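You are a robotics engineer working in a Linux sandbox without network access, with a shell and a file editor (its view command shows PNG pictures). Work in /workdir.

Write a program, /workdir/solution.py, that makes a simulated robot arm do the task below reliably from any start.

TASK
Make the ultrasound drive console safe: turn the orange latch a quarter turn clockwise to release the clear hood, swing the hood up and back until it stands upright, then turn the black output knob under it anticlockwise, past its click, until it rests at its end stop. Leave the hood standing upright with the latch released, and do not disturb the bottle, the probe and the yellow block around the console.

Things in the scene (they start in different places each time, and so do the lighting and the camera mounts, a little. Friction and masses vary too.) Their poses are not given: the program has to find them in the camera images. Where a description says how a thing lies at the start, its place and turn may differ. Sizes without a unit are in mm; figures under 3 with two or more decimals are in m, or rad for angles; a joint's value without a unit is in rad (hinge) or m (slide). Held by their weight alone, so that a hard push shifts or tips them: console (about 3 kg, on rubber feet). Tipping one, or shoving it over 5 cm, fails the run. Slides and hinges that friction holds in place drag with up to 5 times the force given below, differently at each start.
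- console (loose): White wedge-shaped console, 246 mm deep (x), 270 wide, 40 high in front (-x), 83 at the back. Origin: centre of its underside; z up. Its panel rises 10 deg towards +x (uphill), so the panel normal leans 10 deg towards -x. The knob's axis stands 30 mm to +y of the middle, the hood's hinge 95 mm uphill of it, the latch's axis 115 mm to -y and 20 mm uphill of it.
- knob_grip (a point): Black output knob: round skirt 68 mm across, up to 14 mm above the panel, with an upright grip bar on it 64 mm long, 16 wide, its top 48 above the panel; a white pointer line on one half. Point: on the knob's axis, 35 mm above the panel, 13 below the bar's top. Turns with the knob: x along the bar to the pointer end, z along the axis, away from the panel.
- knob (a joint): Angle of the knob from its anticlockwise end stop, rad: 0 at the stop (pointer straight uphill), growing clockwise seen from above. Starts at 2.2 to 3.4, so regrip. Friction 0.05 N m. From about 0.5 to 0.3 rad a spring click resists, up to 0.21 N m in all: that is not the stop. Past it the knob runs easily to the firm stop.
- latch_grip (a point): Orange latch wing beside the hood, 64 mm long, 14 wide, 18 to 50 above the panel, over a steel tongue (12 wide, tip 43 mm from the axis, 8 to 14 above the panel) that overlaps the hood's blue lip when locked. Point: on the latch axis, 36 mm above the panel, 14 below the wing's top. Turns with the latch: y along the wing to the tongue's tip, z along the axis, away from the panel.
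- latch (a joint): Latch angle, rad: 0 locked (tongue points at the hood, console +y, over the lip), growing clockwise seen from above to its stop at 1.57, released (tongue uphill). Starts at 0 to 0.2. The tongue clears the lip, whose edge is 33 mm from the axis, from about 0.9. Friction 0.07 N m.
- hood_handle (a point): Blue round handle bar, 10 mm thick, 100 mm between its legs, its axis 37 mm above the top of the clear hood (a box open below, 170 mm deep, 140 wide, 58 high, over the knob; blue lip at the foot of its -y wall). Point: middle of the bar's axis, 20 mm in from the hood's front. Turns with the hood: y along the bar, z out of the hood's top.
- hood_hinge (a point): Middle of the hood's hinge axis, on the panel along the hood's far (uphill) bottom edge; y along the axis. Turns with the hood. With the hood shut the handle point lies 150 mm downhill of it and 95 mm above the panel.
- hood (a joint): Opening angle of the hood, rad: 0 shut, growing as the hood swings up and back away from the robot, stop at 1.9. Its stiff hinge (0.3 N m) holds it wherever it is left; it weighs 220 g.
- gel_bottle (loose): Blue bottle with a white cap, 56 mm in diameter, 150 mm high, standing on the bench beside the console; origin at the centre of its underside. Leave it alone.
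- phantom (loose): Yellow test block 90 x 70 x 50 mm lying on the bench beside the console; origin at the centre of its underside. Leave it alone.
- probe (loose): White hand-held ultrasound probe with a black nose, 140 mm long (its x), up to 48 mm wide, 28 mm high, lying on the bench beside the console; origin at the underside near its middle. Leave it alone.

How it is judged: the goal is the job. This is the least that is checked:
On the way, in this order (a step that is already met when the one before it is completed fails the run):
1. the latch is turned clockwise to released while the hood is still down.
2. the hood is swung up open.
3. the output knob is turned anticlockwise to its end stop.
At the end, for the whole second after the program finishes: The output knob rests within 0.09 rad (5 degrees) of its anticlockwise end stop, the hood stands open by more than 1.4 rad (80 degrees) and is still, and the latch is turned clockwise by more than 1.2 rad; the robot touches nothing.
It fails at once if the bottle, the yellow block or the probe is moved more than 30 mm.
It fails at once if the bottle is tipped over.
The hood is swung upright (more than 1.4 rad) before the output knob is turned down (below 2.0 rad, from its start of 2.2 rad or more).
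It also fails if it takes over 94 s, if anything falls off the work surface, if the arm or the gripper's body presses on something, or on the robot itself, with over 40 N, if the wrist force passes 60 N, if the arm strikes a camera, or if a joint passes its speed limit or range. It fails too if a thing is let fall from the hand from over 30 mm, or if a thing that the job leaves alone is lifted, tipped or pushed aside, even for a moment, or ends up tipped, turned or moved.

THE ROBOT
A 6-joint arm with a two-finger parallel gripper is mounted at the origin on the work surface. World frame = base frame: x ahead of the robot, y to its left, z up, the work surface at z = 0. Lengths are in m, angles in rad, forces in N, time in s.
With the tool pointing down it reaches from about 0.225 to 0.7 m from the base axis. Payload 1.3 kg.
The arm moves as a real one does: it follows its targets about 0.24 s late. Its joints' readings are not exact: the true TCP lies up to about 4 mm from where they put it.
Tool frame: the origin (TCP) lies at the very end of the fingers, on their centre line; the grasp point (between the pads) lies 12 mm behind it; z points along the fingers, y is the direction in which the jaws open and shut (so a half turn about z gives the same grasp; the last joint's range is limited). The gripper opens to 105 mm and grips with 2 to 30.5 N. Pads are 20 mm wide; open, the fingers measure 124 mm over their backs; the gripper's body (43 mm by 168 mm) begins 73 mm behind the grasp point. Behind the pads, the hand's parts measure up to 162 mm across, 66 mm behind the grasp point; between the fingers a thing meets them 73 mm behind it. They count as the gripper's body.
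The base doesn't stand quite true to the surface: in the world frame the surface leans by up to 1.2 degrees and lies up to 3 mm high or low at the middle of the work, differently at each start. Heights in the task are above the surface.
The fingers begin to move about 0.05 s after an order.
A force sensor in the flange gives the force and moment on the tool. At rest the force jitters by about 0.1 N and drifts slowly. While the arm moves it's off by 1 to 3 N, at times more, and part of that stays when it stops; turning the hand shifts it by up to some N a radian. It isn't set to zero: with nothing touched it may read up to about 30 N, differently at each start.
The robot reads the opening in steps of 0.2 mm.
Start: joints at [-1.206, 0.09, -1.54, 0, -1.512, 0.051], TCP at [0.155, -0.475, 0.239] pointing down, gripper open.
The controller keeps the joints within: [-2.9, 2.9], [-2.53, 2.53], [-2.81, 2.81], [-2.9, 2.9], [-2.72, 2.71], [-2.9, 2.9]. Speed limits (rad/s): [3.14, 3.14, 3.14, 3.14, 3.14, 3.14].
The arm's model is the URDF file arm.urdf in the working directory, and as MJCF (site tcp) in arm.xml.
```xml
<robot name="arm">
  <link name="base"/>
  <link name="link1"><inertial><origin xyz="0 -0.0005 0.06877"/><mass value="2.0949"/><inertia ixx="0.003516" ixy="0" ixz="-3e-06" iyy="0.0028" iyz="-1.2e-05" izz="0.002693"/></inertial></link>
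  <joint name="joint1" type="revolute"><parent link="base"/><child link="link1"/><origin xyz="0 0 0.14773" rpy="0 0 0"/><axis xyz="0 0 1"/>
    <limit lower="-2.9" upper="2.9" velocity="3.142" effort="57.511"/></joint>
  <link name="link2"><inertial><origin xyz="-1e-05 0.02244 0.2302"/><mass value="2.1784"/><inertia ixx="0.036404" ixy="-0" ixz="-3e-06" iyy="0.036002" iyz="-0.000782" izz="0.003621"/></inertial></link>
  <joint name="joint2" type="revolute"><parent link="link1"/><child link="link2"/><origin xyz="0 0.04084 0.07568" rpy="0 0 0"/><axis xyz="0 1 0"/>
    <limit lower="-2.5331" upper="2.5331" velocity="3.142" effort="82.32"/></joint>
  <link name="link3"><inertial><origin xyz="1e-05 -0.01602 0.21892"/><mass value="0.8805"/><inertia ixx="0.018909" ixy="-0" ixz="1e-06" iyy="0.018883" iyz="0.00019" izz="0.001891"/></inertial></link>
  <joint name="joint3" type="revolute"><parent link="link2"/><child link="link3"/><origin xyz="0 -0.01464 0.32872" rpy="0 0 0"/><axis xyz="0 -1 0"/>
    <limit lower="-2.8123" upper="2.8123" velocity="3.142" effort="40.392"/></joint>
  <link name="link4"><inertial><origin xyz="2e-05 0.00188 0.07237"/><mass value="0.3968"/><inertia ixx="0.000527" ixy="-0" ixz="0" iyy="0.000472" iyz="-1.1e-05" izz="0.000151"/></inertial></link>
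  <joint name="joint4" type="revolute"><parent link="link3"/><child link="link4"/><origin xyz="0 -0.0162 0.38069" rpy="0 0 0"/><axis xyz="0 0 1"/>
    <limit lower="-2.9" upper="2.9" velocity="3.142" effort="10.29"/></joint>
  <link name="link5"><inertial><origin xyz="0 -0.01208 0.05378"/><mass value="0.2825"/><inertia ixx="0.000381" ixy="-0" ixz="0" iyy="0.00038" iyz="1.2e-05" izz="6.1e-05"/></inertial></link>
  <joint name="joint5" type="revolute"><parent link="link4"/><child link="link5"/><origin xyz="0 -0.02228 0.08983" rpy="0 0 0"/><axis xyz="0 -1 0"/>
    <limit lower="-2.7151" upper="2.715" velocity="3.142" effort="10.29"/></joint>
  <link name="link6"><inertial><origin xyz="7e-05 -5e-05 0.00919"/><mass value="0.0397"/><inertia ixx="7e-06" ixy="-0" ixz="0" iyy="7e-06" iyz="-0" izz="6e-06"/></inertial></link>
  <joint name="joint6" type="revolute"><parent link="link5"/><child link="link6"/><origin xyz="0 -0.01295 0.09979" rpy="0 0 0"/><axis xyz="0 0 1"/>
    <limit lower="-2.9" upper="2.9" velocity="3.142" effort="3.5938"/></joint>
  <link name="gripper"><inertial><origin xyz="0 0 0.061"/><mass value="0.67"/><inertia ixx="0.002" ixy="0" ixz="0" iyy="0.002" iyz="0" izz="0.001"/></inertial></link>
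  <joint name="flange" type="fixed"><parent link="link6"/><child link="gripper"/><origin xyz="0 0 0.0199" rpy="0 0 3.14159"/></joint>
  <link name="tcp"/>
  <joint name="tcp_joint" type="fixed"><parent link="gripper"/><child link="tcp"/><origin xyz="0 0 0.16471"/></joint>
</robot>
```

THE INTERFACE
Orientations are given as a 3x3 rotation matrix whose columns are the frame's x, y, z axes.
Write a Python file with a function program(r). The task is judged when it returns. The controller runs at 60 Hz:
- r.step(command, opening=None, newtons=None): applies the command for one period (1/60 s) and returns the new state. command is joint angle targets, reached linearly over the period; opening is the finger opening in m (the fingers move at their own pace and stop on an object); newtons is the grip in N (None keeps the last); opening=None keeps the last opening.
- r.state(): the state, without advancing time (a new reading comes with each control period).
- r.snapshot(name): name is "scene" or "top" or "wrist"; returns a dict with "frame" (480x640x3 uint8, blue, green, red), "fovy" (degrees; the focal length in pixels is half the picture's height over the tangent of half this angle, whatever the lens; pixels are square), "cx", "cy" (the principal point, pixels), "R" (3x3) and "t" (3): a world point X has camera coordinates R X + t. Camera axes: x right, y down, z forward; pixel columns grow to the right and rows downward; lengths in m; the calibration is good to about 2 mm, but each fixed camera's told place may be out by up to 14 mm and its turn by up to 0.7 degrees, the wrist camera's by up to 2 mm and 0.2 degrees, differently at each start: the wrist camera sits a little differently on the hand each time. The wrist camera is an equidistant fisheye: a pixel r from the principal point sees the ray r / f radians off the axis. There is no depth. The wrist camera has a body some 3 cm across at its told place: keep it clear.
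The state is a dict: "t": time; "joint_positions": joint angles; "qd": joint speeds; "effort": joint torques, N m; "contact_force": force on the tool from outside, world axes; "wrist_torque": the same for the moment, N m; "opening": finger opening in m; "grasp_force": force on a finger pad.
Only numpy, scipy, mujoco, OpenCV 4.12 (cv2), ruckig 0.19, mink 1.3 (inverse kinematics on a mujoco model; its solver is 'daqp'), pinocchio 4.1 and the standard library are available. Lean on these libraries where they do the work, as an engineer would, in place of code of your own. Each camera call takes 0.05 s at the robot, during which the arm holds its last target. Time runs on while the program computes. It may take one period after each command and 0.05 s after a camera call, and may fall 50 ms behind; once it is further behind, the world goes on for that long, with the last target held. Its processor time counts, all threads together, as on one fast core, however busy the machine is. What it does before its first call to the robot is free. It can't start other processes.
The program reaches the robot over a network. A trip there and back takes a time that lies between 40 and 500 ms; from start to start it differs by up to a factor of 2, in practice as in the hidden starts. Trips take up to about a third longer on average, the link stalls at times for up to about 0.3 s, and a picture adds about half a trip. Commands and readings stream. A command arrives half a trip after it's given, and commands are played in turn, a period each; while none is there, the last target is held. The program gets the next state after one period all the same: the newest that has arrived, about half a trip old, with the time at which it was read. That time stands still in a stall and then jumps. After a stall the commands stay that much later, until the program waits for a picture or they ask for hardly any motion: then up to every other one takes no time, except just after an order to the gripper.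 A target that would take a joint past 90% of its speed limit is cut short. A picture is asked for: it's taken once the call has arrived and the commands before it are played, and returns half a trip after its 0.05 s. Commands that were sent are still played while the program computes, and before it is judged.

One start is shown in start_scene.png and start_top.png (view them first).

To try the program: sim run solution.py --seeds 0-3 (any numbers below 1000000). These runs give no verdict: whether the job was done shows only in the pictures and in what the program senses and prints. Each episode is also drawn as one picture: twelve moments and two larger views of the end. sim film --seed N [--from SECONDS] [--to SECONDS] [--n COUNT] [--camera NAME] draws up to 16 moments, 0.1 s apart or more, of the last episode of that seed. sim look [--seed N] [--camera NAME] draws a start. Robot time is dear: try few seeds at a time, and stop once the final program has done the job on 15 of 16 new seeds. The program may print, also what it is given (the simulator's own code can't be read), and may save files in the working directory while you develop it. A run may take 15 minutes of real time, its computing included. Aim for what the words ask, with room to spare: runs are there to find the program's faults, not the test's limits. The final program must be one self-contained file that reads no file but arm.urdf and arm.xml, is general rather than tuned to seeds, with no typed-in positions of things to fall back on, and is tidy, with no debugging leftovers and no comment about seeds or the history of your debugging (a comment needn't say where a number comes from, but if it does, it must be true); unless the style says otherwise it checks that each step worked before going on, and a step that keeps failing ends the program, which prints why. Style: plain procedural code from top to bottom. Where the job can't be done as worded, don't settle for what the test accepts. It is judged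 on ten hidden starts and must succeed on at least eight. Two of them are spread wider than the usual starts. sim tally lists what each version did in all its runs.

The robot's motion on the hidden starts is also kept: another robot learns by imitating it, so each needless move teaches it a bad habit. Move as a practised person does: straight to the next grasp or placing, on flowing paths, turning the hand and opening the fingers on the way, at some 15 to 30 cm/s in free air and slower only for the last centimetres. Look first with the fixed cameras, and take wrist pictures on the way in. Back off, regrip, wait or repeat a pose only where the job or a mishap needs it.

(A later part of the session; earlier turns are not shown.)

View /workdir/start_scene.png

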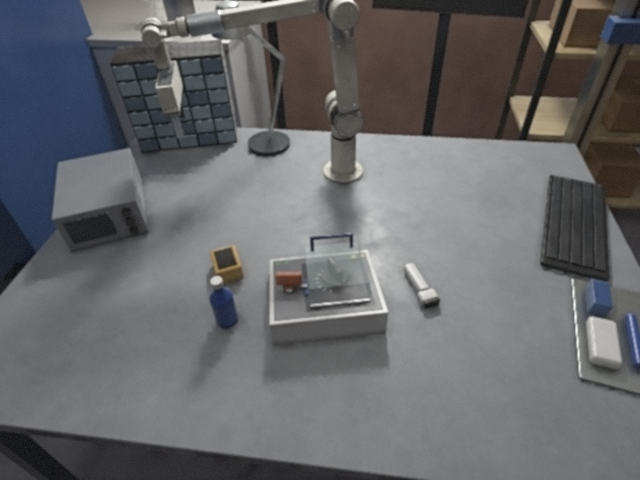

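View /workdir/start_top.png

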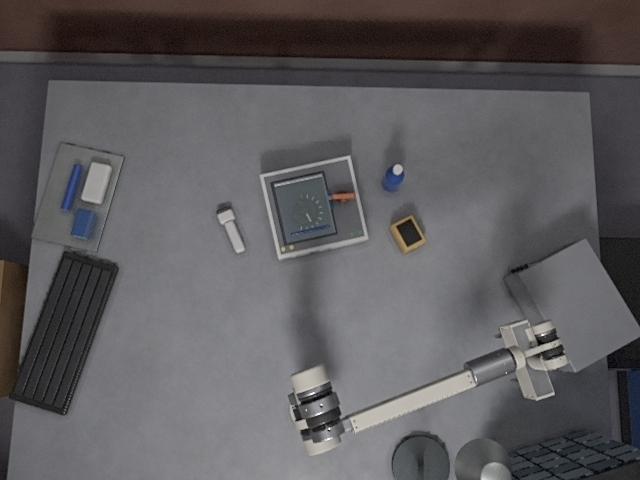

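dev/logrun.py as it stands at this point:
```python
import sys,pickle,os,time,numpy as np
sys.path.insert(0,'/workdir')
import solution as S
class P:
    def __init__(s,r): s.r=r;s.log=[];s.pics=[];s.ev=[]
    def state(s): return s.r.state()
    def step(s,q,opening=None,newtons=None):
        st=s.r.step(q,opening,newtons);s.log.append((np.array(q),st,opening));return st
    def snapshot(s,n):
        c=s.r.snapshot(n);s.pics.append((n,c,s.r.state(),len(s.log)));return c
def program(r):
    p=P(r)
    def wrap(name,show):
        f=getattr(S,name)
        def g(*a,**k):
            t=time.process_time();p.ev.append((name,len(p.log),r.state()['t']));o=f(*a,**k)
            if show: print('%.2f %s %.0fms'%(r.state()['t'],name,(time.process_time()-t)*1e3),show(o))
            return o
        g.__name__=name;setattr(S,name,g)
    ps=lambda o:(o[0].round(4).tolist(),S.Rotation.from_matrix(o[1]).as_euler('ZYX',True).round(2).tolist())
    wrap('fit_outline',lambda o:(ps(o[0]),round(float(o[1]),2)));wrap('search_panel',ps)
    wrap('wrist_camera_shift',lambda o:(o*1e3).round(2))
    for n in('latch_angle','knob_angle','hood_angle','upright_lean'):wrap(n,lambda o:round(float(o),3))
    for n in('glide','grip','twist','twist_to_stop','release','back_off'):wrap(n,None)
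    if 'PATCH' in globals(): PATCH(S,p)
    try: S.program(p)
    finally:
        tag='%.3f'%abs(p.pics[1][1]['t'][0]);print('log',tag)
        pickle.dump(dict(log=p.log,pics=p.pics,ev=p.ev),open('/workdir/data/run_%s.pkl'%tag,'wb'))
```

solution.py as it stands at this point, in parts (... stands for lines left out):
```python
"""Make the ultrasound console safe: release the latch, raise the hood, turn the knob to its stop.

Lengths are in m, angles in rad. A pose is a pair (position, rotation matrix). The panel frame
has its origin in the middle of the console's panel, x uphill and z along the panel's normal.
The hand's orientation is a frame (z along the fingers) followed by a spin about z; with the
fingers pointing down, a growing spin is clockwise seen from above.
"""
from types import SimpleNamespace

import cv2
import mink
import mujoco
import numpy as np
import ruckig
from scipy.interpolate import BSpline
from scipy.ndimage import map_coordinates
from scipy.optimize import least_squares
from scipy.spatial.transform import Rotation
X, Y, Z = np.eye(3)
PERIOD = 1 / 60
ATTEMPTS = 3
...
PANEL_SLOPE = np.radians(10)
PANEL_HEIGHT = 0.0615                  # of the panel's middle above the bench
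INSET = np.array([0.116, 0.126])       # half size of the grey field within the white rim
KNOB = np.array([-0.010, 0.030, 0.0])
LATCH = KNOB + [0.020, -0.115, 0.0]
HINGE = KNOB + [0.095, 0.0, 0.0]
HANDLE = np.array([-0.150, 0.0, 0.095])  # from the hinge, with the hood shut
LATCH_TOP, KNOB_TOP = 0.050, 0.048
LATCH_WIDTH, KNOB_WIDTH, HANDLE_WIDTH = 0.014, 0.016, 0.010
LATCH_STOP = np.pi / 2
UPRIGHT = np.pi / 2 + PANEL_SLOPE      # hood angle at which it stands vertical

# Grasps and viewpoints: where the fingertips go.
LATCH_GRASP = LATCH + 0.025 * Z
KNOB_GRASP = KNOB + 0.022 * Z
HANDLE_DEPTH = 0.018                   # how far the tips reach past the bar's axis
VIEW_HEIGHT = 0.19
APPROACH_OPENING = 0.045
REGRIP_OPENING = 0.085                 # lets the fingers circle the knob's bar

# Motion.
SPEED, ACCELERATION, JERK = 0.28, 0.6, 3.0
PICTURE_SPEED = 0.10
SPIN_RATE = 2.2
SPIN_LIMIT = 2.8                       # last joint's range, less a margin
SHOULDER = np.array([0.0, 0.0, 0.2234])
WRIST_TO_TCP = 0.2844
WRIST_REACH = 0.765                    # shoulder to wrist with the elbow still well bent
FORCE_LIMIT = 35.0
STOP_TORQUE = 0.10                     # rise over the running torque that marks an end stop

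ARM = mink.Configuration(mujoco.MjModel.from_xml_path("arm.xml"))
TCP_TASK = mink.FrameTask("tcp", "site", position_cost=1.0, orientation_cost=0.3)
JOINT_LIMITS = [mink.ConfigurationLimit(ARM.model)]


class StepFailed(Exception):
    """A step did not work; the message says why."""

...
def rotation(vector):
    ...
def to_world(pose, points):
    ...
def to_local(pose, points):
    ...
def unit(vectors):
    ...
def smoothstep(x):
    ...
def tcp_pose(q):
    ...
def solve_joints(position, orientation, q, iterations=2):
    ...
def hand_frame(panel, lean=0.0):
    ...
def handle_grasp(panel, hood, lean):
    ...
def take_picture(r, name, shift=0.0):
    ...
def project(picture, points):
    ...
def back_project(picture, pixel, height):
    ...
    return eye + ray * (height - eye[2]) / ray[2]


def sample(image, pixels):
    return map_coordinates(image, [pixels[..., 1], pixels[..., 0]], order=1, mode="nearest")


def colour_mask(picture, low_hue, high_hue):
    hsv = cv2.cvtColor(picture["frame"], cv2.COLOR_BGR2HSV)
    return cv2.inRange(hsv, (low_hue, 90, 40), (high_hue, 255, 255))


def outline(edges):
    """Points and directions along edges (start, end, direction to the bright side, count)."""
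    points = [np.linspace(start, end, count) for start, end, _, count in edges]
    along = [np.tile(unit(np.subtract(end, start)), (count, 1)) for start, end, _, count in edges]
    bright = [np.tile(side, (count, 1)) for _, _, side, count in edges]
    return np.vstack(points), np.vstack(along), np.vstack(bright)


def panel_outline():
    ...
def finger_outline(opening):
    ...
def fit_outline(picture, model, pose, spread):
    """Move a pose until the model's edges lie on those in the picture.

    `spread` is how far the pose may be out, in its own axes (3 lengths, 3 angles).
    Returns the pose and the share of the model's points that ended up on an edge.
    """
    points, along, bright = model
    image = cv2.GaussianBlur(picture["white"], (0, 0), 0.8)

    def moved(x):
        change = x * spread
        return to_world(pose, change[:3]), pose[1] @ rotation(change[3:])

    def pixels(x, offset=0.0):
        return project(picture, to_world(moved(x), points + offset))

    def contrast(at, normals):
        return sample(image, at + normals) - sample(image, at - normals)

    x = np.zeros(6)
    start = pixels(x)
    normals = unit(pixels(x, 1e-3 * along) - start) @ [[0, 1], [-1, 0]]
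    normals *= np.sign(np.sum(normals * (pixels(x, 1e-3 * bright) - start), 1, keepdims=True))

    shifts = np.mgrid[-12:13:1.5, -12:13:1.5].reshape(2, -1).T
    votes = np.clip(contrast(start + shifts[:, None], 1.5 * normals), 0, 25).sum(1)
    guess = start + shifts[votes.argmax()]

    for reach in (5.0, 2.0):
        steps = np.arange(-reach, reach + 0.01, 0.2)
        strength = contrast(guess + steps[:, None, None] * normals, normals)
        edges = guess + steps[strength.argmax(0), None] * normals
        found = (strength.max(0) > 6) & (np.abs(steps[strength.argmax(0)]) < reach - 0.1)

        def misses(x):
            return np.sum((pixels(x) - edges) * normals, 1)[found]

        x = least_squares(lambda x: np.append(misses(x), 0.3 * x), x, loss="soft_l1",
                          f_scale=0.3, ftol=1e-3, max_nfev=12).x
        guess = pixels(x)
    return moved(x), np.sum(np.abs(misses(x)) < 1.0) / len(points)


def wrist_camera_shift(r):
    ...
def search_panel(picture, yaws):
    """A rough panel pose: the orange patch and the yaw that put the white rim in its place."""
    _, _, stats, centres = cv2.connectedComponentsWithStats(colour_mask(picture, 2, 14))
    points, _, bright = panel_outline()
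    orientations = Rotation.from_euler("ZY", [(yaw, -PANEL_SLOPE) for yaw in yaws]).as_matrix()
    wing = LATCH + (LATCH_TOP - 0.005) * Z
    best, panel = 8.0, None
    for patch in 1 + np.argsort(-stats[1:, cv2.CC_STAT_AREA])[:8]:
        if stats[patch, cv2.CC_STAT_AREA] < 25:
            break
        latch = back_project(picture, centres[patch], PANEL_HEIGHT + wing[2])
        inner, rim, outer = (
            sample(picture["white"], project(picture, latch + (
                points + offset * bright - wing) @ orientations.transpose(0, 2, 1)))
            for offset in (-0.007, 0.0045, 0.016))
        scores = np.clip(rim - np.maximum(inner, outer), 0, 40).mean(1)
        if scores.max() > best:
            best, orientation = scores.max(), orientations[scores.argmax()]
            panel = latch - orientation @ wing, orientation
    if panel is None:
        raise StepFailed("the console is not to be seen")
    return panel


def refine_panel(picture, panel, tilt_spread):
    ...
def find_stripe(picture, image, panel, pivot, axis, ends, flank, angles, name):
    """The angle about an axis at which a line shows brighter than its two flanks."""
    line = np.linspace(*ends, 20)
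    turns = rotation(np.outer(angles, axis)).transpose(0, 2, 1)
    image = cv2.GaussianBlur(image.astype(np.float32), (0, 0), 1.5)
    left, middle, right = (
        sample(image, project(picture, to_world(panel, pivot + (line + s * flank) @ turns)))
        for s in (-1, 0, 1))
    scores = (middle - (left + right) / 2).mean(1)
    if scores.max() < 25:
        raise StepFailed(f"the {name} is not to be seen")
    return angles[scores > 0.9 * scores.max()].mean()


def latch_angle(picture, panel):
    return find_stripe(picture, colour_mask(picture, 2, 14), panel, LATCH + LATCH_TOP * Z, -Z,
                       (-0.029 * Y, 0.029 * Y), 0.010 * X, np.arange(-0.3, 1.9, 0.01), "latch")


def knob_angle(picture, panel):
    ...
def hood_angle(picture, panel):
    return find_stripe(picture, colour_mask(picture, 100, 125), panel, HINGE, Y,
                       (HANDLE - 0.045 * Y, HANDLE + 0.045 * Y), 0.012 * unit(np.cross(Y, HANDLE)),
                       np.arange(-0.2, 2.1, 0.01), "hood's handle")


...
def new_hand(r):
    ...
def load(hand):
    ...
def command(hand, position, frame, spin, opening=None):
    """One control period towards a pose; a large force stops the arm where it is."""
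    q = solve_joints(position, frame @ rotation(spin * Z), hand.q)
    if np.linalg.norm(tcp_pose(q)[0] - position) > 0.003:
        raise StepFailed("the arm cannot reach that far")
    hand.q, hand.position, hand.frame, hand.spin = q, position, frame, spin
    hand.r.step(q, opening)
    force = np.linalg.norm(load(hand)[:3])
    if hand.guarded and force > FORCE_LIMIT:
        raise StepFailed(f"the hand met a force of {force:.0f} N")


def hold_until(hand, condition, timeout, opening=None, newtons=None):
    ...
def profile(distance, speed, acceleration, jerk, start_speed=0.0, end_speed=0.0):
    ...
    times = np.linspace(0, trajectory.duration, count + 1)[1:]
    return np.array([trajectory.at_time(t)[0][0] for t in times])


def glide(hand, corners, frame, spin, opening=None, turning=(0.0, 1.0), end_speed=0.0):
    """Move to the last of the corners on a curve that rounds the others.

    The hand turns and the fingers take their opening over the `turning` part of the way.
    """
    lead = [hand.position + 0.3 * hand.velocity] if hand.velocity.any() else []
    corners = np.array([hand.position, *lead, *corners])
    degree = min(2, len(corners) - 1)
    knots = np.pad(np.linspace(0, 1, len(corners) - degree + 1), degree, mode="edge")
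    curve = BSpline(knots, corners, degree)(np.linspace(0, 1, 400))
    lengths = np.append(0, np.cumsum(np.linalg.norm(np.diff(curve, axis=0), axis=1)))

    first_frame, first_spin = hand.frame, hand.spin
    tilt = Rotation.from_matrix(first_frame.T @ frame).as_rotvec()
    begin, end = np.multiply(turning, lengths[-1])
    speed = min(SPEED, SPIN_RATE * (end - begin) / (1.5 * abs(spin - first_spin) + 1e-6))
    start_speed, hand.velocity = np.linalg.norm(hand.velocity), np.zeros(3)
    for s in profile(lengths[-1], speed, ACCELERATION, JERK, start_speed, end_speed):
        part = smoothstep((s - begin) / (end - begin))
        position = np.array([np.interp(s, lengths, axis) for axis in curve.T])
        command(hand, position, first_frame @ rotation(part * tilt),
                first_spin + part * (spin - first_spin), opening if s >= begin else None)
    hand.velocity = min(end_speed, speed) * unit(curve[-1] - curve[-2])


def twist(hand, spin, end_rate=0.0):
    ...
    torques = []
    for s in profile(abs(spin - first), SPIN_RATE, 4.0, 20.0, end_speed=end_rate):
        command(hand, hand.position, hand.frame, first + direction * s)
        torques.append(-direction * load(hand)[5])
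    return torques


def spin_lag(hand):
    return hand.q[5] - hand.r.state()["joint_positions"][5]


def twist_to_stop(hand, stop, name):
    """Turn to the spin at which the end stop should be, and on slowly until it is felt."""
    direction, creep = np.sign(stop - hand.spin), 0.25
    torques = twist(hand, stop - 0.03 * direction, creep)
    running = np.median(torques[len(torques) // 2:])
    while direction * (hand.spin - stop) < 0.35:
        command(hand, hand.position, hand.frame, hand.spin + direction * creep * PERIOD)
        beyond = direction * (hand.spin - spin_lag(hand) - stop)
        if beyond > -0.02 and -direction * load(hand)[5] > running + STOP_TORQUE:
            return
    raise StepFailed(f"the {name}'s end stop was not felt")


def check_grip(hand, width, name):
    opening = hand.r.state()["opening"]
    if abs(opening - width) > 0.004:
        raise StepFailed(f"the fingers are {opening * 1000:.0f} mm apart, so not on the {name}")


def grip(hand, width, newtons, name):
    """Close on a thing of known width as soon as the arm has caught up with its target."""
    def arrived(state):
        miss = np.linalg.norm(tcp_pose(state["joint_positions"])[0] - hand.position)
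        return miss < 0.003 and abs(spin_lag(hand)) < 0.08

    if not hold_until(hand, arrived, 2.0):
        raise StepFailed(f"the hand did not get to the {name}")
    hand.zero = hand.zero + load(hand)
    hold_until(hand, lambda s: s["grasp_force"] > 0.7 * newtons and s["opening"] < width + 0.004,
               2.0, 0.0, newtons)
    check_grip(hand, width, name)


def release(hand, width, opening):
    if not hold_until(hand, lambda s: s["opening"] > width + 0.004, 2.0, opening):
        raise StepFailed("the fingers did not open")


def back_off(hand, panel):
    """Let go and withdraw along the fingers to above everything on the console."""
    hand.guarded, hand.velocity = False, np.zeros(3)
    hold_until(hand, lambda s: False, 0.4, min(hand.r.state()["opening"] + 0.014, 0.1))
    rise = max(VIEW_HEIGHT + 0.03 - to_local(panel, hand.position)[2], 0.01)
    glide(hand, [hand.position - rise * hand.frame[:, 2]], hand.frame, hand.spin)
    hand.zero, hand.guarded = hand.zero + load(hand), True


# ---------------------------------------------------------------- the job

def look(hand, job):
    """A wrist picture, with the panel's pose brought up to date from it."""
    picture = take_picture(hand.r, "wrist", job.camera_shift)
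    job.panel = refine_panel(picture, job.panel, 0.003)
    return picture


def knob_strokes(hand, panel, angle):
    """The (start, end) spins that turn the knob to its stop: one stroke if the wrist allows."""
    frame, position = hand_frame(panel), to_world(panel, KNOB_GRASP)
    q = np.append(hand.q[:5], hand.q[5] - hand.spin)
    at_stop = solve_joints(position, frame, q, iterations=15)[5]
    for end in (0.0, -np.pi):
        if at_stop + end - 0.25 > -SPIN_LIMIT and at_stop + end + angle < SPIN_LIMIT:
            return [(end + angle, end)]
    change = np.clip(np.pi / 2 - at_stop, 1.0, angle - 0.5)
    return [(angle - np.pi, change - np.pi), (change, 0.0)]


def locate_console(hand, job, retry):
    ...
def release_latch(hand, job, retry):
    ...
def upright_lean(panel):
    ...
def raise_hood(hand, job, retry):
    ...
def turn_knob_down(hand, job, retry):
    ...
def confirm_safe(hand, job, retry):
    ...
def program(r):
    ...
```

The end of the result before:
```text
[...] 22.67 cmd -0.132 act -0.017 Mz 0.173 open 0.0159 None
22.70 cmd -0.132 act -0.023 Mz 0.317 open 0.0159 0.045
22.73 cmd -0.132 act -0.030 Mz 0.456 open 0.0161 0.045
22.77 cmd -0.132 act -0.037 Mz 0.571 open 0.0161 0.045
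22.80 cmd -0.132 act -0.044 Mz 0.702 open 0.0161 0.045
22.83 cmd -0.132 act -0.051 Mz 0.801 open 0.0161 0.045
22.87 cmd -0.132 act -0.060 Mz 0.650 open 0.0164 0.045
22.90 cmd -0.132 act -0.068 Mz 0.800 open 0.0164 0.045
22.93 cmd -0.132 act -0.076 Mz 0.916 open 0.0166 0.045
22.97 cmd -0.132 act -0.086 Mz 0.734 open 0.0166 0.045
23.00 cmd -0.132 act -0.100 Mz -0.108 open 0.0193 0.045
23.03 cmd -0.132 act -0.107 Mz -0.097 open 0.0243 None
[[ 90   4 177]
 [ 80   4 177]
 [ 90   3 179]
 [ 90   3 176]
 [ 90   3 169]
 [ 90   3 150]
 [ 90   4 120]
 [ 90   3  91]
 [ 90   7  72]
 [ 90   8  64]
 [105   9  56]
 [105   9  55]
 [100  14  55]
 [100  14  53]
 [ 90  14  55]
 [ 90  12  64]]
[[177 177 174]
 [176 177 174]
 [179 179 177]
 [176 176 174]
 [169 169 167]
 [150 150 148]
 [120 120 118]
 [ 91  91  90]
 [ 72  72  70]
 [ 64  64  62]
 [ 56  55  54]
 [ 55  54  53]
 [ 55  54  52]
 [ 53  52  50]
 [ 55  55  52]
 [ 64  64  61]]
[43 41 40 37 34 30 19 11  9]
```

```bash
cd /workdir; python - <<'E'
s=open('solution.py').read()
def rep(a,b):
    global s
    assert s.count(a)==1,(s.count(a),a);s=s.replace(a,b)
def between(a,b,new):
    global s
    i=s.index(a);j=s.index(b,i) if b else len(s);s=s[:i]+new+s[j:]
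rep("from types import SimpleNamespace\n","from contextlib import suppress\nfrom types import SimpleNamespace\n")
rep("SPIN_LIMIT = 2.8                       # last joint's range, less a margin\n","SPIN_LIMIT = 2.87                      # last joint's range, less a margin\n")
rep("WRIST_REACH = 0.765                    # shoulder to wrist with the elbow still well bent\nFORCE_LIMIT = 35.0\n",
"WRIST_REACH = 0.78                     # shoulder to wrist with the elbow still clearly bent\nFREE_LEAN = np.radians(12)             # how far the hand can lean over the upright hood\nFORCE_LIMIT = 40.0\n")
rep("STOP_TORQUE = 0.10                     # rise over the running torque that marks an end stop\n",
"STOP_TORQUE = 0.10                     # rise over the running torque that marks an end stop\nMAX_DRAG = 0.45                        # more torque than friction and the click can give\nMAX_OVERTURN = 0.2                     # how far past its expected place a stop is sought\n")
between("def colour_mask","def outline",'''def orange_mask(picture):
    hsv = cv2.cvtColor(picture["frame"], cv2.COLOR_BGR2HSV)
    return cv2.inRange(hsv, (2, 90, 40), (14, 255, 255))


def blueness(picture):
    blue, _, red = cv2.split(picture["frame"])
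    return cv2.subtract(blue, red)


''')
rep("cv2.connectedComponentsWithStats(colour_mask(picture, 2, 14))","cv2.connectedComponentsWithStats(orange_mask(picture))")
rep('''    image = cv2.GaussianBlur(picture["white"], (0, 0), 0.8)
''','''    image = cv2.GaussianBlur(picture["white"], (0, 0), 0.8)
    behind_blue = cv2.dilate(blueness(picture), np.ones((5, 5), np.uint8)) > 35
''')
rep('''        found = (strength.max(0) > 6) & (np.abs(steps[strength.argmax(0)]) < reach - 0.1)
''','''        found = (strength.max(0) > 6) & (np.abs(steps[strength.argmax(0)]) < reach - 0.1)
        found &= sample(behind_blue.astype(np.float32), edges) < 0.5
''')
rep("    if scores.max() < 25:","    if scores.max() < 12:")
rep("colour_mask(picture, 2, 14), panel","orange_mask(picture), panel")
rep("colour_mask(picture, 100, 125), panel","blueness(picture), panel")
between("def twist_to_stop","def check_grip",'''def twist_to_stop(hand, stop, name):
    """Turn to the spin at which the end stop should be, and on slowly until it is felt."""
    direction, creep = np.sign(stop - hand.spin), 0.08
    torques = twist(hand, stop + 0.01 * direction, creep)
    running = min(np.median(torques[len(torques) // 2:]), MAX_DRAG)
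    while direction * (hand.spin - stop) < MAX_OVERTURN:
        command(hand, hand.position, hand.frame, hand.spin + direction * creep * PERIOD)
        beyond = direction * (hand.spin - spin_lag(hand) - stop)
        if beyond > -0.04 and -direction * load(hand)[5] > running + STOP_TORQUE:
            return
    raise StepFailed(f"the {name}'s end stop was not felt")


''')
rep("miss < 0.003 and","miss < 0.002 and")
between("def back_off","# ---------------------------------------------------------------- the job",'''def back_off(hand, panel):
    """Stop pushing, let go and withdraw along the fingers to above everything on the console."""
    state = hand.r.state()
    hand.spin -= spin_lag(hand)
    hand.q = np.array(state["joint_positions"])
    hand.position, orientation = tcp_pose(hand.q)
    hand.frame = orientation @ rotation(-hand.spin * Z)
    hand.guarded, hand.velocity = False, np.zeros(3)
    hold_until(hand, lambda s: False, 0.5, max(state["opening"] + 0.008, 0.024))
    rise = VIEW_HEIGHT - to_local(panel, hand.position)[2]
    if rise > 0.01:
        glide(hand, [hand.position - rise * hand.frame[:, 2]], hand.frame, hand.spin)
    hand.zero, hand.guarded = hand.zero + load(hand), True


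''')
rep('"""One control period towards a pose; a large force stops the arm where it is."""','"""One control period towards a pose; a large force fails the step."""')
between("def knob_strokes",None,'''def knob_plans(hand, job, margin):
    """The ways to turn the knob to its stop, best first, each a list of (start, end) spins.

    One stroke does it where the last joint's range allows; otherwise it takes two.
    """
    q = np.append(hand.q[:5], hand.q[5] - hand.spin)
    at_stop = solve_joints(to_world(job.panel, KNOB_GRASP), hand_frame(job.panel), q, 15)[5]
    limit = SPIN_LIMIT - margin
    plans = [[(end + job.knob, end)] for end in (0.0, -np.pi)
             if -limit + MAX_OVERTURN < at_stop + end < limit - job.knob]
    if job.knob > 1.5:
        change = np.clip(np.pi / 2 - at_stop, 1.0, job.knob - 0.5)
        plans.append([(job.knob - np.pi, change - np.pi), (change, 0.0)])
    return plans


def knob_approach_spin(hand, job):
    return 0.0 if job.knob is None else knob_plans(hand, job, 0.08)[0][0][0]


def upright_goal(panel):
    """The hood's final angle and the least lean of the hand with which the arm reaches it."""
    for lean in np.radians(np.arange(0, 21)):
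        angle = UPRIGHT - max(lean - FREE_LEAN, 0.0)
        fingers = hand_frame(panel, lean)[:, 2]
        wrist_on_leaving = handle_grasp(panel, angle, lean) - (WRIST_TO_TCP + 0.06) * fingers
        if np.linalg.norm(wrist_on_leaving - SHOULDER) < WRIST_REACH:
            break
    return angle, lean


def locate_console(hand, job, retry):
    job.camera = "scene" if retry else "top"
    job.panel = search_panel(take_picture(hand.r, job.camera), np.radians(np.arange(-90, 91)))
    job.panel_as_first_seen = job.panel


def release_latch(hand, job, retry):
    # With the hand part way through its turn, the wrist camera sees both latch and knob.
    frame, spin = hand_frame(job.panel), -1.0
    view = to_world(job.panel, LATCH + VIEW_HEIGHT * Z)
    if retry:
        glide(hand, [view], frame, spin, APPROACH_OPENING)
    else:
        heading = unit(view - hand.position)
        view -= 0.025 * heading
        glide(hand, [view - 0.07 * heading + 0.045 * Z, view], frame, spin, APPROACH_OPENING,
              end_speed=PICTURE_SPEED)

    picture = take_picture(hand.r, "wrist", job.camera_shift)
    yaw = np.arctan2(job.panel[1][1, 0], job.panel[1][0, 0])
    rough = search_panel(picture, yaw + np.radians(np.arange(-12, 12.1, 0.5)))
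    job.panel = refine_panel(picture, rough, 0.012)
    angle = np.clip(latch_angle(picture, job.panel), 0.0, LATCH_STOP - 0.05)
    with suppress(StepFailed):  # seen through the hood, this only serves to plan ahead
        job.knob = knob_angle(picture, job.panel)

    way = to_world(job.panel, [LATCH_GRASP + 0.10 * Z, LATCH_GRASP + 0.04 * Z, LATCH_GRASP])
    glide(hand, way, hand_frame(job.panel), angle - np.pi / 2, turning=(0.0, 0.65))
    grip(hand, LATCH_WIDTH, 30, "latch")
    twist_to_stop(hand, LATCH_STOP - np.pi / 2, "latch")
    check_grip(hand, LATCH_WIDTH, "latch")
    release(hand, LATCH_WIDTH, APPROACH_OPENING)


def raise_hood(hand, job, retry):
    spin = np.pi / 2 if knob_approach_spin(hand, job) > 0 else -np.pi / 2
    if retry:
        glide(hand, [to_world(job.panel, KNOB + 0.24 * Z)], hand_frame(job.panel), spin,
              APPROACH_OPENING)
        picture = look(hand, job)
        start, way = max(hood_angle(picture, job.panel), 0.0), []
        if start > UPRIGHT - 0.1:
            return
    else:
        start, way = 0.0, [to_world(job.panel, LATCH + 0.15 * Z)]

    goal, last_lean = upright_goal(job.panel)
    lean = last_lean * start / goal
    frame, grasp = hand_frame(job.panel, lean), handle_grasp(job.panel, start, lean)
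    way += [grasp - 0.08 * frame[:, 2], grasp - 0.03 * frame[:, 2], grasp]
    glide(hand, way, frame, spin, APPROACH_OPENING if start < 1.2 else NARROW_OPENING, (0.13, 0.8))
    grip(hand, HANDLE_WIDTH, 20, "hood's handle")

    # The round bar pivots between the pads as the hand follows its arc.
    for angle in start + profile(goal - start, 0.85, 1.5, 6.0):
        lean = last_lean * angle / goal
        command(hand, handle_grasp(job.panel, angle, lean), hand_frame(job.panel, lean), spin)
        check_grip(hand, HANDLE_WIDTH, "hood's handle")
    if not hold_until(hand, lambda state: position_lag(hand) < 0.005, 2.0):
        raise StepFailed("the hood did not follow to the end of its swing")
    check_grip(hand, HANDLE_WIDTH, "hood's handle")
    release(hand, HANDLE_WIDTH, NARROW_OPENING)


def turn_knob_down(hand, job, retry):
    frame, spin = hand_frame(job.panel), knob_approach_spin(hand, job)
    view = to_world(job.panel, KNOB + (VIEW_HEIGHT - 0.01) * Z)
    if hand.r.state()["opening"] < APPROACH_OPENING - 0.005 and not retry:
        clear = hand.position - 0.105 * hand.frame[:, 2]
        above = to_world(job.panel, KNOB + 0.01 * X + (VIEW_HEIGHT + 0.035) * Z)
        glide(hand, [clear, above, view], frame, spin, APPROACH_OPENING, (0.25, 1.0),
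              PICTURE_SPEED)
    else:
        glide(hand, [view], frame, spin, APPROACH_OPENING)

    picture = look(hand, job)
    job.knob = max(knob_angle(picture, job.panel), 0.05)
    strokes = min(knob_plans(hand, job, 0.0), key=lambda plan: abs(plan[0][0] - hand.spin))
    way = to_world(job.panel, [KNOB_GRASP + 0.08 * Z, KNOB_GRASP + 0.04 * Z, KNOB_GRASP])
    glide(hand, way, hand_frame(job.panel), strokes[0][0], turning=(0.0, 0.65))
    grip(hand, KNOB_WIDTH, 30, "knob")
    if len(strokes) > 1:
        twist(hand, strokes[0][1])
        hold_until(hand, lambda state: abs(spin_lag(hand)) < 0.05, 1.0)
        check_grip(hand, KNOB_WIDTH, "knob")
        release(hand, KNOB_WIDTH, REGRIP_OPENING)
        twist(hand, strokes[1][0])
        grip(hand, KNOB_WIDTH, 30, "knob")
    twist_to_stop(hand, strokes[-1][1], "knob")
    check_grip(hand, KNOB_WIDTH, "knob")
    release(hand, KNOB_WIDTH, APPROACH_OPENING)

    glide(hand, [to_world(job.panel, KNOB + 0.15 * Z)], hand.frame, hand.spin)
    job.picture = look(hand, job)
    job.knob = knob_angle(job.picture, job.panel)
    if job.knob > 0.08:
        raise StepFailed(f"the knob still stands at {job.knob:.2f} rad")


def confirm_safe(hand, job, retry):
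    # Measured against the same camera's own view of the panel, its calibration error cancels.
    hood = hood_angle(take_picture(hand.r, job.camera), job.panel_as_first_seen)
    latch = latch_angle(job.picture, job.panel)
    if latch < 1.3 or hood < 1.45:
        raise StepFailed(f"the latch stands at {latch:.2f} rad and the hood at {hood:.2f} rad")
    print(f"Done, as seen by the cameras: latch {latch:.2f}, hood {hood:.2f}, "
          f"knob {job.knob:.2f} rad.")


def program(r):
    hand = new_hand(r)
    job = SimpleNamespace(camera_shift=wrist_camera_shift(r), knob=None)
    for step in (locate_console, release_latch, raise_hood, turn_knob_down, confirm_safe):
        for attempt in range(ATTEMPTS):
            try:
                step(hand, job, retry=attempt > 0)
                break
            except StepFailed as failure:
                print(f"{step.__name__}, attempt {attempt + 1}: {failure}.")
                if step not in (locate_console, confirm_safe):
                    back_off(hand, job.panel)
        else:
            print(f"Giving up: {step.__name__} keeps failing.")
            return
''')
rep("REGRIP_OPENING =","NARROW_OPENING = 0.024                 # fits between the handle and the raised hood\nREGRIP_OPENING =")
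rep('''def spin_lag(hand):''','''def position_lag(hand):
    return np.linalg.norm(hand.position - tcp_pose(hand.r.state()["joint_positions"])[0])


def spin_lag(hand):''')
between("    def arrived(state):","        raise StepFailed(f\"the hand did not",'''    if not hold_until(hand, lambda s: position_lag(hand) < 0.002 and abs(spin_lag(hand)) < 0.08,
                      2.0):
''')
rep('''    if hand.r.state()["opening"] < APPROACH_OPENING - 0.005 and not retry:
''','''    if to_local(job.panel, hand.position)[0] > HINGE[0]:  # still behind the hood: go over it
''')
rep('max(state["opening"] + 0.008, 0.024)','max(state["opening"] + 0.008, NARROW_OPENING)')
open('solution.py','w').write(s)
E
sed -i "s/,'upright_lean'):wrap(n,lambda o:round(float(o),3))/,'upright_goal'):wrap(n,lambda o:np.round(o,3))/" dev/logrun.py
cat > dev/kin.py <<'E'
"""Kinematic stand-in: lagging arm, perfect vision; reports reach, joint use and box clearances."""
import sys,numpy as np,mujoco,itertools,collections
from multiprocessing import Pool
sys.path.insert(0,'.');import solution as S
X,Y,Z=np.eye(3)
def box(c,h,n=5):
    g=np.array(list(itertools.product(*[np.linspace(-1,1,n)]*3)));return c+g[np.abs(g).max(1)>.99]*h
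def dist(P,c,h): return np.linalg.norm(np.maximum(np.abs(P-c)-h,0),axis=1).min()
BODY=box([0,0,-.085-.03],[.0215,.084,.03],15);PARTS=box([0,0,-.082],[.02,.081,.004],15);CAM=box([.074,.002,-.146],[.017]*3)
class R:
    def __init__(s,panel,knob):
        s.q=np.array([-1.206,.09,-1.54,0,-1.512,.051]);s.buf=collections.deque([s.q]*9);s.o=.105;s.go=.105;s.t=0;s.w=0;s.log=[];s.hood=0;s.panel=panel;s.stop=False;s.grip=0
    def state(s): return dict(t=s.t,joint_positions=s.q,opening=s.o,grasp_force=30*(s.o<=s.w+1e-6),contact_force=np.zeros(3),wrist_torque=np.zeros(3))
    def step(s,q,o=None,n=None):
        s.buf.append(np.array(q));s.q=s.q+(s.buf.popleft()-s.q)*.1;s.t+=1/60
        if o is not None:s.go=o
        s.o=max(s.w,s.o+np.clip(s.go-s.o,-.003,.003))
        p,Rm=S.tcp_pose(s.q)
        if s.w==.010 and s.o<.0101:
            b=S.to_local(s.panel,p-.018*Rm[:,2])-S.HINGE;s.hood=np.arctan2(b[2],-b[0])-np.arctan2(.095,.15)
        s.log.append((np.array(q),s.q,s.o,s.hood));return s.state()
def run(a):
    x,y,yaw,knob=a;panel=(np.array([x,y,.0615]),S.Rotation.from_euler('ZY',[yaw,-10],True).as_matrix());r=R(panel,knob);st={'k':knob}
    def pic(*a):
        for _ in range(9): r.step(r.buf[-1])
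    S.take_picture=pic;S.wrist_camera_shift=lambda r:0;S.search_panel=S.refine_panel=lambda *a:panel
    S.latch_angle=lambda *a:0.1 if st['k'] else 1.57;S.knob_angle=lambda *a:st['k'];S.hood_angle=lambda *a:r.hood
    if not hasattr(S,'g0'):S.g0=S.grip
    def grip(h,w,n,name): r.w=w;st['n']=st.get('n',0)+1;S.g0(h,w,n,name)
    def tts(h,stop,name):
        S.twist(h,stop+.04*np.sign(stop-h.spin));S.hold_until(h,lambda s:False,.5)
        if name=='knob':st['k']=0
    S.grip=grip;S.twist_to_stop=tts;msg=[];S.print=msg.append
    S.program(r)
    Q=np.array([l[0] for l in r.log]);cl=collections.defaultdict(lambda:1)
    for q,qa,o,h in r.log[100::3]:
        T=S.tcp_pose(qa);F=np.vstack([box([0,s*(o/2+.0047),-.039],[.01,.0047,.039],7) for s in(-1,1)])
        for n,P in(('fing',F),('body',np.vstack([BODY,PARTS])),('cam',CAM)):
            P=S.to_local(panel,S.to_world(T,P));H=(P-S.HINGE)@S.rotation(h*Y)
            cl[n+'-hood']=min(cl[n+'-hood'],dist(H,[-.085,0,.029],[.085,.07,.029]))
            if n=='body' or o>.03: cl[n+'-handle']=min(cl[n+'-handle'],dist(H,S.HANDLE,[.005,.06,.005]))
    return '%s t=%.1f grips=%d hood=%.2f elbow=%.2f q6=%.2f v=%s %s %s'%(a,r.t,st['n'],r.hood,np.abs(Q[:,2]).min(),np.abs(Q[:,5]).max(),(np.abs(np.diff(Q,axis=0)).max(0)*60).round(1),{k:int(v*1e3) for k,v in cl.items() if v<.05},[m for m in msg if m[:4]!='Done'])
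if __name__=='__main__':
    A=[(x,y,w,k) for x in(.45,.55,.62,.67) for y,w in((0,0),(-.17,-55),(-.15,20),(.17,45),(.15,-30)) for k in(2.3,3.35)]
    with Pool(4) as p:print('\n'.join(p.map(run,A)))
E
python dev/kin.py
```

```text
(0.45, 0, 0, 2.3) t=18.9 grips=3 hood=1.72 elbow=1.28 q6=2.46 v=[0.7 0.9 0.9 0.1 0.6 2.6] {'fing-hood': 0, 'fing-handle': 10, 'body-hood': 24, 'body-handle': 6, 'cam-hood': 25} []
(0.45, 0, 0, 3.35) t=23.1 grips=4 hood=1.72 elbow=1.28 q6=1.75 v=[0.7 0.7 0.8 0.1 0.6 2.6] {'fing-hood': 0, 'fing-handle': 10, 'body-hood': 24, 'body-handle': 6, 'cam-hood': 24} []
(0.45, -0.17, -55, 2.3) t=18.5 grips=3 hood=1.72 elbow=1.17 q6=2.33 v=[0.8 0.7 0.8 0.1 0.6 2.2] {'fing-hood': 0, 'fing-handle': 11, 'body-hood': 24, 'body-handle': 6, 'cam-hood': 42} []
(0.45, -0.17, -55, 3.35) t=19.0 grips=3 hood=1.72 elbow=1.17 q6=2.53 v=[0.8 0.6 0.7 0.1 0.6 2.7] {'fing-hood': 0, 'fing-handle': 11, 'body-hood': 24, 'body-handle': 6, 'cam-hood': 24} []
(0.45, -0.15, 20, 2.3) t=18.5 grips=3 hood=1.72 elbow=1.32 q6=2.34 v=[0.5 0.7 0.8 0.2 0.6 2.5] {'fing-hood': 0, 'fing-handle': 14, 'body-hood': 24, 'body-handle': 6, 'cam-hood': 25} []
(0.45, -0.15, 20, 3.35) t=19.4 grips=3 hood=1.72 elbow=1.32 q6=2.65 v=[0.5 0.6 0.6 0.2 0.6 2.5] {'fing-hood': 0, 'fing-handle': 14, 'body-hood': 24, 'body-handle': 6, 'cam-hood': 25} []
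(0.45, 0.17, 45, 2.3) t=19.5 grips=3 hood=1.72 elbow=1.23 q6=2.09 v=[0.7 0.8 0.9 0.1 0.6 2.4] {'fing-hood': 0, 'fing-handle': 10, 'body-hood': 24, 'body-handle': 6, 'cam-hood': 25} []
(0.45, 0.17, 45, 3.35) t=23.7 grips=4 hood=1.72 elbow=1.23 q6=2.09 v=[0.7 0.7 0.8 0.1 0.6 2.4] {'fing-hood': 0, 'fing-handle': 10, 'body-hood': 24, 'body-handle': 6, 'cam-hood': 24} []
(0.45, 0.15, -30, 2.3) t=19.4 grips=3 hood=1.72 elbow=1.24 q6=2.06 v=[1.  0.6 0.7 0.1 0.6 2.2] {'fing-hood': 0, 'fing-handle': 14, 'body-hood': 24, 'body-handle': 6, 'cam-hood': 42} []
(0.45, 0.15, -30, 3.35) t=19.9 grips=3 hood=1.72 elbow=1.24 q6=2.81 v=[1.  0.6 0.6 0.1 0.6 2.6] {'fing-hood': 0, 'fing-handle': 14, 'body-hood': 24, 'body-handle': 6, 'cam-hood': 24} []
(0.55, 0, 0, 2.3) t=19.1 grips=3 hood=1.72 elbow=0.81 q6=2.42 v=[0.6 1.  1.2 0.1 0.5 2.5] {'fing-hood': 0, 'fing-handle': 14, 'body-hood': 24, 'body-handle': 6, 'cam-hood': 25} []
(0.55, 0, 0, 3.35) t=23.3 grips=4 hood=1.72 elbow=0.81 q6=1.71 v=[0.6 0.8 1.  0.1 0.5 2.5] {'fing-hood': 0, 'fing-handle': 14, 'body-hood': 24, 'body-handle': 6, 'cam-hood': 24} []
(0.55, -0.17, -55, 2.3) t=18.7 grips=3 hood=1.72 elbow=0.69 q6=2.31 v=[0.7 0.8 1.1 0.1 0.6 2.2] {'fing-hood': 0, 'fing-handle': 11, 'body-hood': 24, 'body-handle': 6, 'cam-hood': 42} []
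(0.55, -0.17, -55, 3.35) t=19.3 grips=3 hood=1.72 elbow=0.69 q6=2.54 v=[0.7 0.7 0.9 0.1 0.6 2.6] {'fing-hood': 0, 'fing-handle': 11, 'body-hood': 24, 'body-handle': 6, 'cam-hood': 24} []
(0.55, -0.15, 20, 2.3) t=18.8 grips=3 hood=1.72 elbow=0.88 q6=2.25 v=[0.5 0.8 1.  0.1 0.5 2.3] {'fing-hood': 0, 'fing-handle': 14, 'body-hood': 24, 'body-handle': 6, 'cam-hood': 25} []
(0.55, -0.15, 20, 3.35) t=19.7 grips=3 hood=1.72 elbow=0.88 q6=2.72 v=[0.5 0.6 0.7 0.1 0.5 2.3] {'fing-hood': 0, 'fing-handle': 14, 'body-hood': 24, 'body-handle': 6, 'cam-hood': 25} []
(0.55, 0.17, 45, 2.3) t=19.7 grips=3 hood=1.72 elbow=0.79 q6=2.12 v=[0.6 0.9 1.1 0.1 0.5 2.3] {'fing-hood': 0, 'fing-handle': 14, 'body-hood': 24, 'body-handle': 6, 'cam-hood': 25} []
(0.55, 0.17, 45, 3.35) t=23.9 grips=4 hood=1.72 elbow=0.79 q6=2.12 v=[0.6 0.8 1.  0.1 0.5 2.4] {'fing-hood': 0, 'fing-handle': 14, 'body-hood': 24, 'body-handle': 6, 'cam-hood': 24} []
(0.55, 0.15, -30, 2.3) t=19.6 grips=3 hood=1.72 elbow=0.77 q6=2.17 v=[0.8 0.7 1.  0.1 0.6 2.2] {'fing-hood': 0, 'fing-handle': 11, 'body-hood': 24, 'body-handle': 6, 'cam-hood': 42} []
(0.55, 0.15, -30, 3.35) t=20.1 grips=3 hood=1.72 elbow=0.77 q6=2.68 v=[0.8 0.6 0.8 0.1 0.6 2.5] {'fing-hood': 0, 'fing-handle': 11, 'body-hood': 24, 'body-handle': 6, 'cam-hood': 24} []
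(0.62, 0, 0, 2.3) t=19.3 grips=3 hood=1.72 elbow=0.54 q6=2.41 v=[0.6 0.9 1.2 0.1 0.5 2.5] {'fing-hood': 0, 'fing-handle': 12, 'body-hood': 15, 'body-handle': 6, 'cam-hood': 25} []
(0.62, 0, 0, 3.35) t=23.5 grips=4 hood=1.72 elbow=0.54 q6=1.69 v=[0.6 0.8 1.  0.1 0.5 2.5] {'fing-hood': 0, 'fing-handle': 11, 'body-hood': 15, 'body-handle': 6, 'cam-hood': 24} []
(0.62, -0.17, -55, 2.3) t=18.9 grips=3 hood=1.72 elbow=0.54 q6=2.30 v=[0.6 0.7 0.8 0.2 0.5 2.2] {'fing-hood': 0, 'fing-handle': 12, 'body-hood': 9, 'body-handle': 6, 'cam-hood': 42} []
(0.62, -0.17, -55, 3.35) t=19.4 grips=3 hood=1.72 elbow=0.54 q6=2.54 v=[0.6 0.6 0.7 0.2 0.5 2.5] {'fing-hood': 0, 'fing-handle': 11, 'body-hood': 9, 'body-handle': 6, 'cam-hood': 24} []
(0.62, -0.15, 20, 2.3) t=19.1 grips=3 hood=1.72 elbow=0.55 q6=2.20 v=[0.5 0.9 1.1 0.1 0.5 2.3] {'fing-hood': 0, 'fing-handle': 11, 'body-hood': 19, 'body-handle': 6, 'cam-hood': 25} []
(0.62, -0.15, 20, 3.35) t=19.9 grips=3 hood=1.72 elbow=0.55 q6=2.75 v=[0.5 0.6 0.7 0.1 0.5 2.3] {'fing-hood': 0, 'fing-handle': 11, 'body-hood': 19, 'body-handle': 6, 'cam-hood': 25} []
(0.62, 0.17, 45, 2.3) t=19.9 grips=3 hood=1.72 elbow=0.55 q6=2.13 v=[0.6 0.9 1.1 0.1 0.5 2.3] {'fing-hood': 0, 'fing-handle': 10, 'body-hood': 15, 'body-handle': 6, 'cam-hood': 25} []
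(0.62, 0.17, 45, 3.35) t=24.1 grips=4 hood=1.72 elbow=0.55 q6=2.13 v=[0.6 0.7 0.9 0.1 0.5 2.3] {'fing-hood': 0, 'fing-handle': 14, 'body-hood': 15, 'body-handle': 6, 'cam-hood': 24} []
(0.62, 0.15, -30, 2.3) t=19.7 grips=3 hood=1.72 elbow=0.56 q6=2.23 v=[0.7 0.6 0.8 0.2 0.5 2.2] {'fing-hood': 0, 'fing-handle': 11, 'body-hood': 10, 'body-handle': 6, 'cam-hood': 42} []
(0.62, 0.15, -30, 3.35) t=20.2 grips=3 hood=1.72 elbow=0.56 q6=2.61 v=[0.7 0.5 0.7 0.2 0.5 2.5] {'fing-hood': 0, 'fing-handle': 14, 'body-hood': 10, 'body-handle': 6, 'cam-hood': 24} []
(0.67, 0, 0, 2.3) t=19.3 grips=3 hood=1.68 elbow=0.49 q6=2.40 v=[0.6 0.9 0.9 0.1 0.5 2.4] {'fing-hood': 0, 'fing-handle': 11, 'body-hood': 5, 'body-handle': 6, 'cam-hood': 19} []
(0.67, 0, 0, 3.35) t=23.5 grips=4 hood=1.68 elbow=0.49 q6=1.68 v=[0.6 0.7 0.8 0.1 0.5 2.4] {'fing-hood': 0, 'fing-handle': 11, 'body-hood': 5, 'body-handle': 6, 'cam-hood': 19} []
(0.67, -0.17, -55, 2.3) t=18.9 grips=3 hood=1.61 elbow=0.48 q6=2.30 v=[0.6 0.7 0.6 0.4 0.5 2.2] {'fing-hood': 0, 'fing-handle': 11, 'body-hood': 5, 'body-handle': 6, 'cam-hood': 26} []
(0.67, -0.17, -55, 3.35) t=19.4 grips=3 hood=1.61 elbow=0.48 q6=2.53 v=[0.6 0.5 0.6 0.3 0.5 2.5] {'fing-hood': 0, 'fing-handle': 10, 'body-hood': 5, 'body-handle': 6, 'cam-hood': 8} []
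(0.67, -0.15, 20, 2.3) t=19.2 grips=3 hood=1.70 elbow=0.49 q6=2.17 v=[0.5 0.8 0.8 0.2 0.5 2.3] {'fing-hood': 0, 'fing-handle': 9, 'body-hood': 5, 'body-handle': 6, 'cam-hood': 22} []
(0.67, -0.15, 20, 3.35) t=20.1 grips=3 hood=1.70 elbow=0.49 q6=2.77 v=[0.5 0.6 0.8 0.1 0.5 2.3] {'fing-hood': 0, 'fing-handle': 12, 'body-hood': 5, 'body-handle': 6, 'cam-hood': 22} []
(0.67, 0.17, 45, 2.3) t=19.9 grips=3 hood=1.68 elbow=0.49 q6=2.13 v=[0.6 0.8 0.8 0.2 0.5 2.3] {'fing-hood': 0, 'fing-handle': 11, 'body-hood': 5, 'body-handle': 6, 'cam-hood': 19} []
(0.67, 0.17, 45, 3.35) t=24.1 grips=4 hood=1.68 elbow=0.49 q6=2.13 v=[0.6 0.7 0.8 0.2 0.5 2.3] {'fing-hood': 0, 'fing-handle': 11, 'body-hood': 5, 'body-handle': 6, 'cam-hood': 19} []
(0.67, 0.15, -30, 2.3) t=19.6 grips=3 hood=1.61 elbow=0.53 q6=2.26 v=[0.7 0.6 0.6 0.5 0.5 2.2] {'fing-hood': 0, 'fing-handle': 11, 'body-hood': 5, 'body-handle': 6, 'cam-hood': 26} []
(0.67, 0.15, -30, 3.35) t=20.2 grips=3 hood=1.61 elbow=0.53 q6=2.57 v=[0.7 0.5 0.6 0.4 0.5 2.5] {'fing-hood': 0, 'fing-handle': 12, 'body-hood': 5, 'body-handle': 6, 'cam-hood': 8} []
```

```bash
cd /workdir; python - <<'E'
s=open('dev/kin.py').read()
s=s.replace("            if n=='body' or","            if n=='fing' and V and dist(H,[-.085,0,.029],[.085,.07,.029])<.009: print('%.2f'%h,'%.3f'%o,(S.to_local(panel,T[0])*1e3).round(),round(dist(H,[-.085,0,.029],[.085,.07,.029])*1e3,1))\n            if n=='body' or")
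s=s.replace("if __name__=='__main__':","V=len(sys.argv)>1\nif V: print(run(eval(sys.argv[1])))\nelif __name__=='__main__':")
open('dev/kin.py','w').write(s)
E
python dev/kin.py "(.55,0,0,2.3)"; python dev/kin.py "(.63,0,0,3.3)"
```

```text
1.72 0.039 [201.  30. 144.] 4.8
1.72 0.045 [198.  30. 153.] 0.0
1.72 0.045 [194.  30. 163.] 2.3
(0.55, 0, 0, 2.3) t=19.1 grips=3 hood=1.72 elbow=0.81 q6=2.42 v=[0.6 1.  1.2 0.1 0.5 2.5] {'fing-hood': 0, 'fing-handle': 14, 'body-hood': 24, 'body-handle': 6, 'cam-hood': 25} []
1.72 0.036 [201.  30. 141.] 3.9
1.72 0.045 [198.  30. 149.] 0.0
1.72 0.045 [194.  30. 157.] 0.0
1.72 0.045 [189.  30. 166.] 0.1
1.72 0.045 [184.  30. 174.] 7.6
(0.63, 0, 0, 3.3) t=23.5 grips=4 hood=1.72 elbow=0.55 q6=1.69 v=[0.6 0.7 0.9 0.1 0.5 2.5] {'fing-hood': 0, 'fing-handle': 11, 'body-hood': 12, 'body-handle': 6, 'cam-hood': 24} []
```

```bash
cd /workdir; python - <<'E'
s=open('solution.py').read()
def rep(a,b):
    global s
    assert s.count(a)==1,(s.count(a),a);s=s.replace(a,b)
rep("opening if s >= begin else None","opening if part > 0.5 else None")
rep("    The hand turns and the fingers take their opening over the `turning` part of the way.","    The hand turns over the `turning` part of the way; half way through that, the fingers take\n    their opening.")
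rep("LATCH_GRASP = LATCH + 0.025 * Z","LATCH_GRASP = LATCH + 0.027 * Z")
rep("SPIN_RATE = 2.2","SPIN_RATE = 2.0")
open('solution.py','w').write(s)
E
python dev/kin.py | awk '{for(i=1;i<=NF;i++) if($i ~ /fing-hood/) printf "%s ", $(i+1)} END{print ""}';python dev/kin.py "(.63,0,0,3.3)"; sim run dev/logrun.py --seeds 1-3
```

```text
6, 7, 6, 7, 7, 7, 6, 7, 6, 7, 6, 7, 6, 6, 6, 7, 6, 7, 6, 6, 3, 4, 3, 2, 4, 4, 5, 3, 2, 1, 0, 2, 0, 2, 2, 0, 0, 2, 3, 1, 
1.72 0.024 [196.  30. 153.] 6.3
1.72 0.024 [192.  30. 161.] 3.6
1.72 0.024 [188.  30. 169.] 6.1
(0.63, 0, 0, 3.3) t=23.9 grips=4 hood=1.72 elbow=0.55 q6=1.69 v=[0.6 0.7 0.8 0.1 0.5 2.2] {'fing-hood': 3, 'fing-handle': 12, 'body-hood': 12, 'body-handle': 7, 'cam-hood': 24} []
seed 1: ran (29.62 s)
  peaks (forces smoothed over 0.04 s; joint_speed as a share of its limit): {'wrist_N': 27.84, 'joint_speed': 0.7}
  printed:
    0.10 fit_outline 11ms (([0.1544, -0.4727, 0.2375], [-71.97, 0.16, 180.0]), 1.0)
    0.10 wrist_camera_shift 20ms [-0.48  2.06  0.36]
    0.25 search_panel 21ms ([0.5356, 0.0749, 0.0604], [-3.0, -10.0, 0.0])
    2.96 search_panel 5ms ([0.553, 0.0535, 0.0604], [-4.0, -10.0, 0.0])
    2.96 fit_outline 11ms (([0.5518, 0.0537, 0.0616], [-3.39, -9.5, 0.12]), 0.69)
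    2.96 latch_angle 4ms 0.05
    2.96 knob_angle 3ms 2.475
    6.78 upright_goal 1ms [1.745 0.   ]
    14.59 fit_outline 10ms (([0.5532, 0.0545, 0.0606], [-3.43, -9.42, 0.18]), 0.94)
    14.59 knob_angle 4ms 2.465
    turn_knob_down, attempt 1: the hand met a force of 40 N.
    22.29 fit_outline 10ms (([0.5534, 0.0544, 0.061], [-3.43, -9.43, 0.24]), 0.91)
    22.29 knob_angle 4ms -0.02
    27.88 fit_outline 10ms (([0.5518, 0.0539, 0.0615], [-3.44, -9.52, 0.11]), 0.89)
    27.88 knob_angle 4ms -0.01
    confirm_safe, attempt 1: the hood's handle is not to be seen.
    confirm_safe, attempt 2: the hood's handle is not to be seen.
    confirm_safe, attempt 3: the hood's handle is not to be seen.
    Giving up: confirm_safe keeps failing.
    log 0.036
seed 2: ran (22.85 s)
  peaks (forces smoothed over 0.04 s; joint_speed as a share of its limit): {'wrist_N': 13.44, 'joint_speed': 0.64}
  printed:
    0.22 fit_outline 10ms (([0.1528, -0.4725, 0.237], [-71.97, 0.16, 180.0]), 1.0)
    0.22 wrist_camera_shift 21ms [1.03 2.57 1.01]
    0.33 search_panel 7ms ([0.6228, 0.0178, 0.0604], [-18.0, -10.0, 0.0])
    3.01 search_panel 4ms ([0.6131, 0.0154, 0.0604], [-17.5, -10.0, 0.0])
    3.01 fit_outline 11ms (([0.6124, 0.0172, 0.0629], [-17.3, -10.22, 1.11]), 0.61)
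    3.01 latch_angle 3ms 0.08
    3.01 knob_angle 3ms 3.055
    6.78 upright_goal 2ms [1.745 0.087]
    14.99 fit_outline 12ms (([0.6146, 0.0153, 0.0619], [-17.83, -10.41, 1.11]), 0.9)
    14.99 knob_angle 4ms 3.035
    21.18 fit_outline 11ms (([0.6158, 0.0158, 0.0637], [-17.63, -10.21, 1.38]), 0.91)
    21.18 knob_angle 4ms -0.02
    confirm_safe, attempt 1: the hood's handle is not to be seen.
    confirm_safe, attempt 2: the hood's handle is not to be seen.
    confirm_safe, attempt 3: the hood's handle is not to be seen.
    Giving up: confirm_safe keeps failing.
    log 0.006
seed 3: ran (22.47 s)
  peaks (forces smoothed over 0.04 s; joint_speed as a share of its limit): {'wrist_N': 31.83, 'joint_speed': 0.64}
  printed:
    0.12 fit_outline 11ms (([0.1534, -0.4741, 0.2379], [-71.96, 0.16, 180.0]), 1.0)
    0.12 wrist_camera_shift 21ms [ 0.98  1.24 -0.35]
    0.29 search_panel 34ms ([0.5222, -0.0801, 0.0604], [15.0, -10.0, 0.0])
    2.59 search_panel 5ms ([0.5254, -0.0695, 0.0604], [15.0, -10.0, 0.0])
    2.59 fit_outline 12ms (([0.5262, -0.0697, 0.062], [15.32, -11.55, -0.11]), 0.68)
    2.59 latch_angle 3ms 0.135
    2.59 knob_angle 4ms 3.0
    6.41 upright_goal 2ms [1.745 0.   ]
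    14.66 fit_outline 11ms (([0.5268, -0.0688, 0.0624], [15.31, -11.81, -0.06]), 0.91)
    14.66 knob_angle 4ms 2.99
    20.62 fit_outline 11ms (([0.5251, -0.0693, 0.0626], [15.32, -11.78, -0.06]), 0.9)
    20.62 knob_angle 4ms -0.015
    confirm_safe, attempt 1: the hood's handle is not to be seen.
    confirm_safe, attempt 2: the hood's handle is not to be seen.
    confirm_safe, attempt 3: the hood's handle is not to be seen.
    Giving up: confirm_safe keeps failing.
    log 0.004
seed 1 drawn, picture: /workdir/pics/film_8_1.png
seed 2 drawn, picture: /workdir/pics/film_8_2.png
seed 3 drawn, picture: /workdir/pics/film_8_3.png
3 run
```

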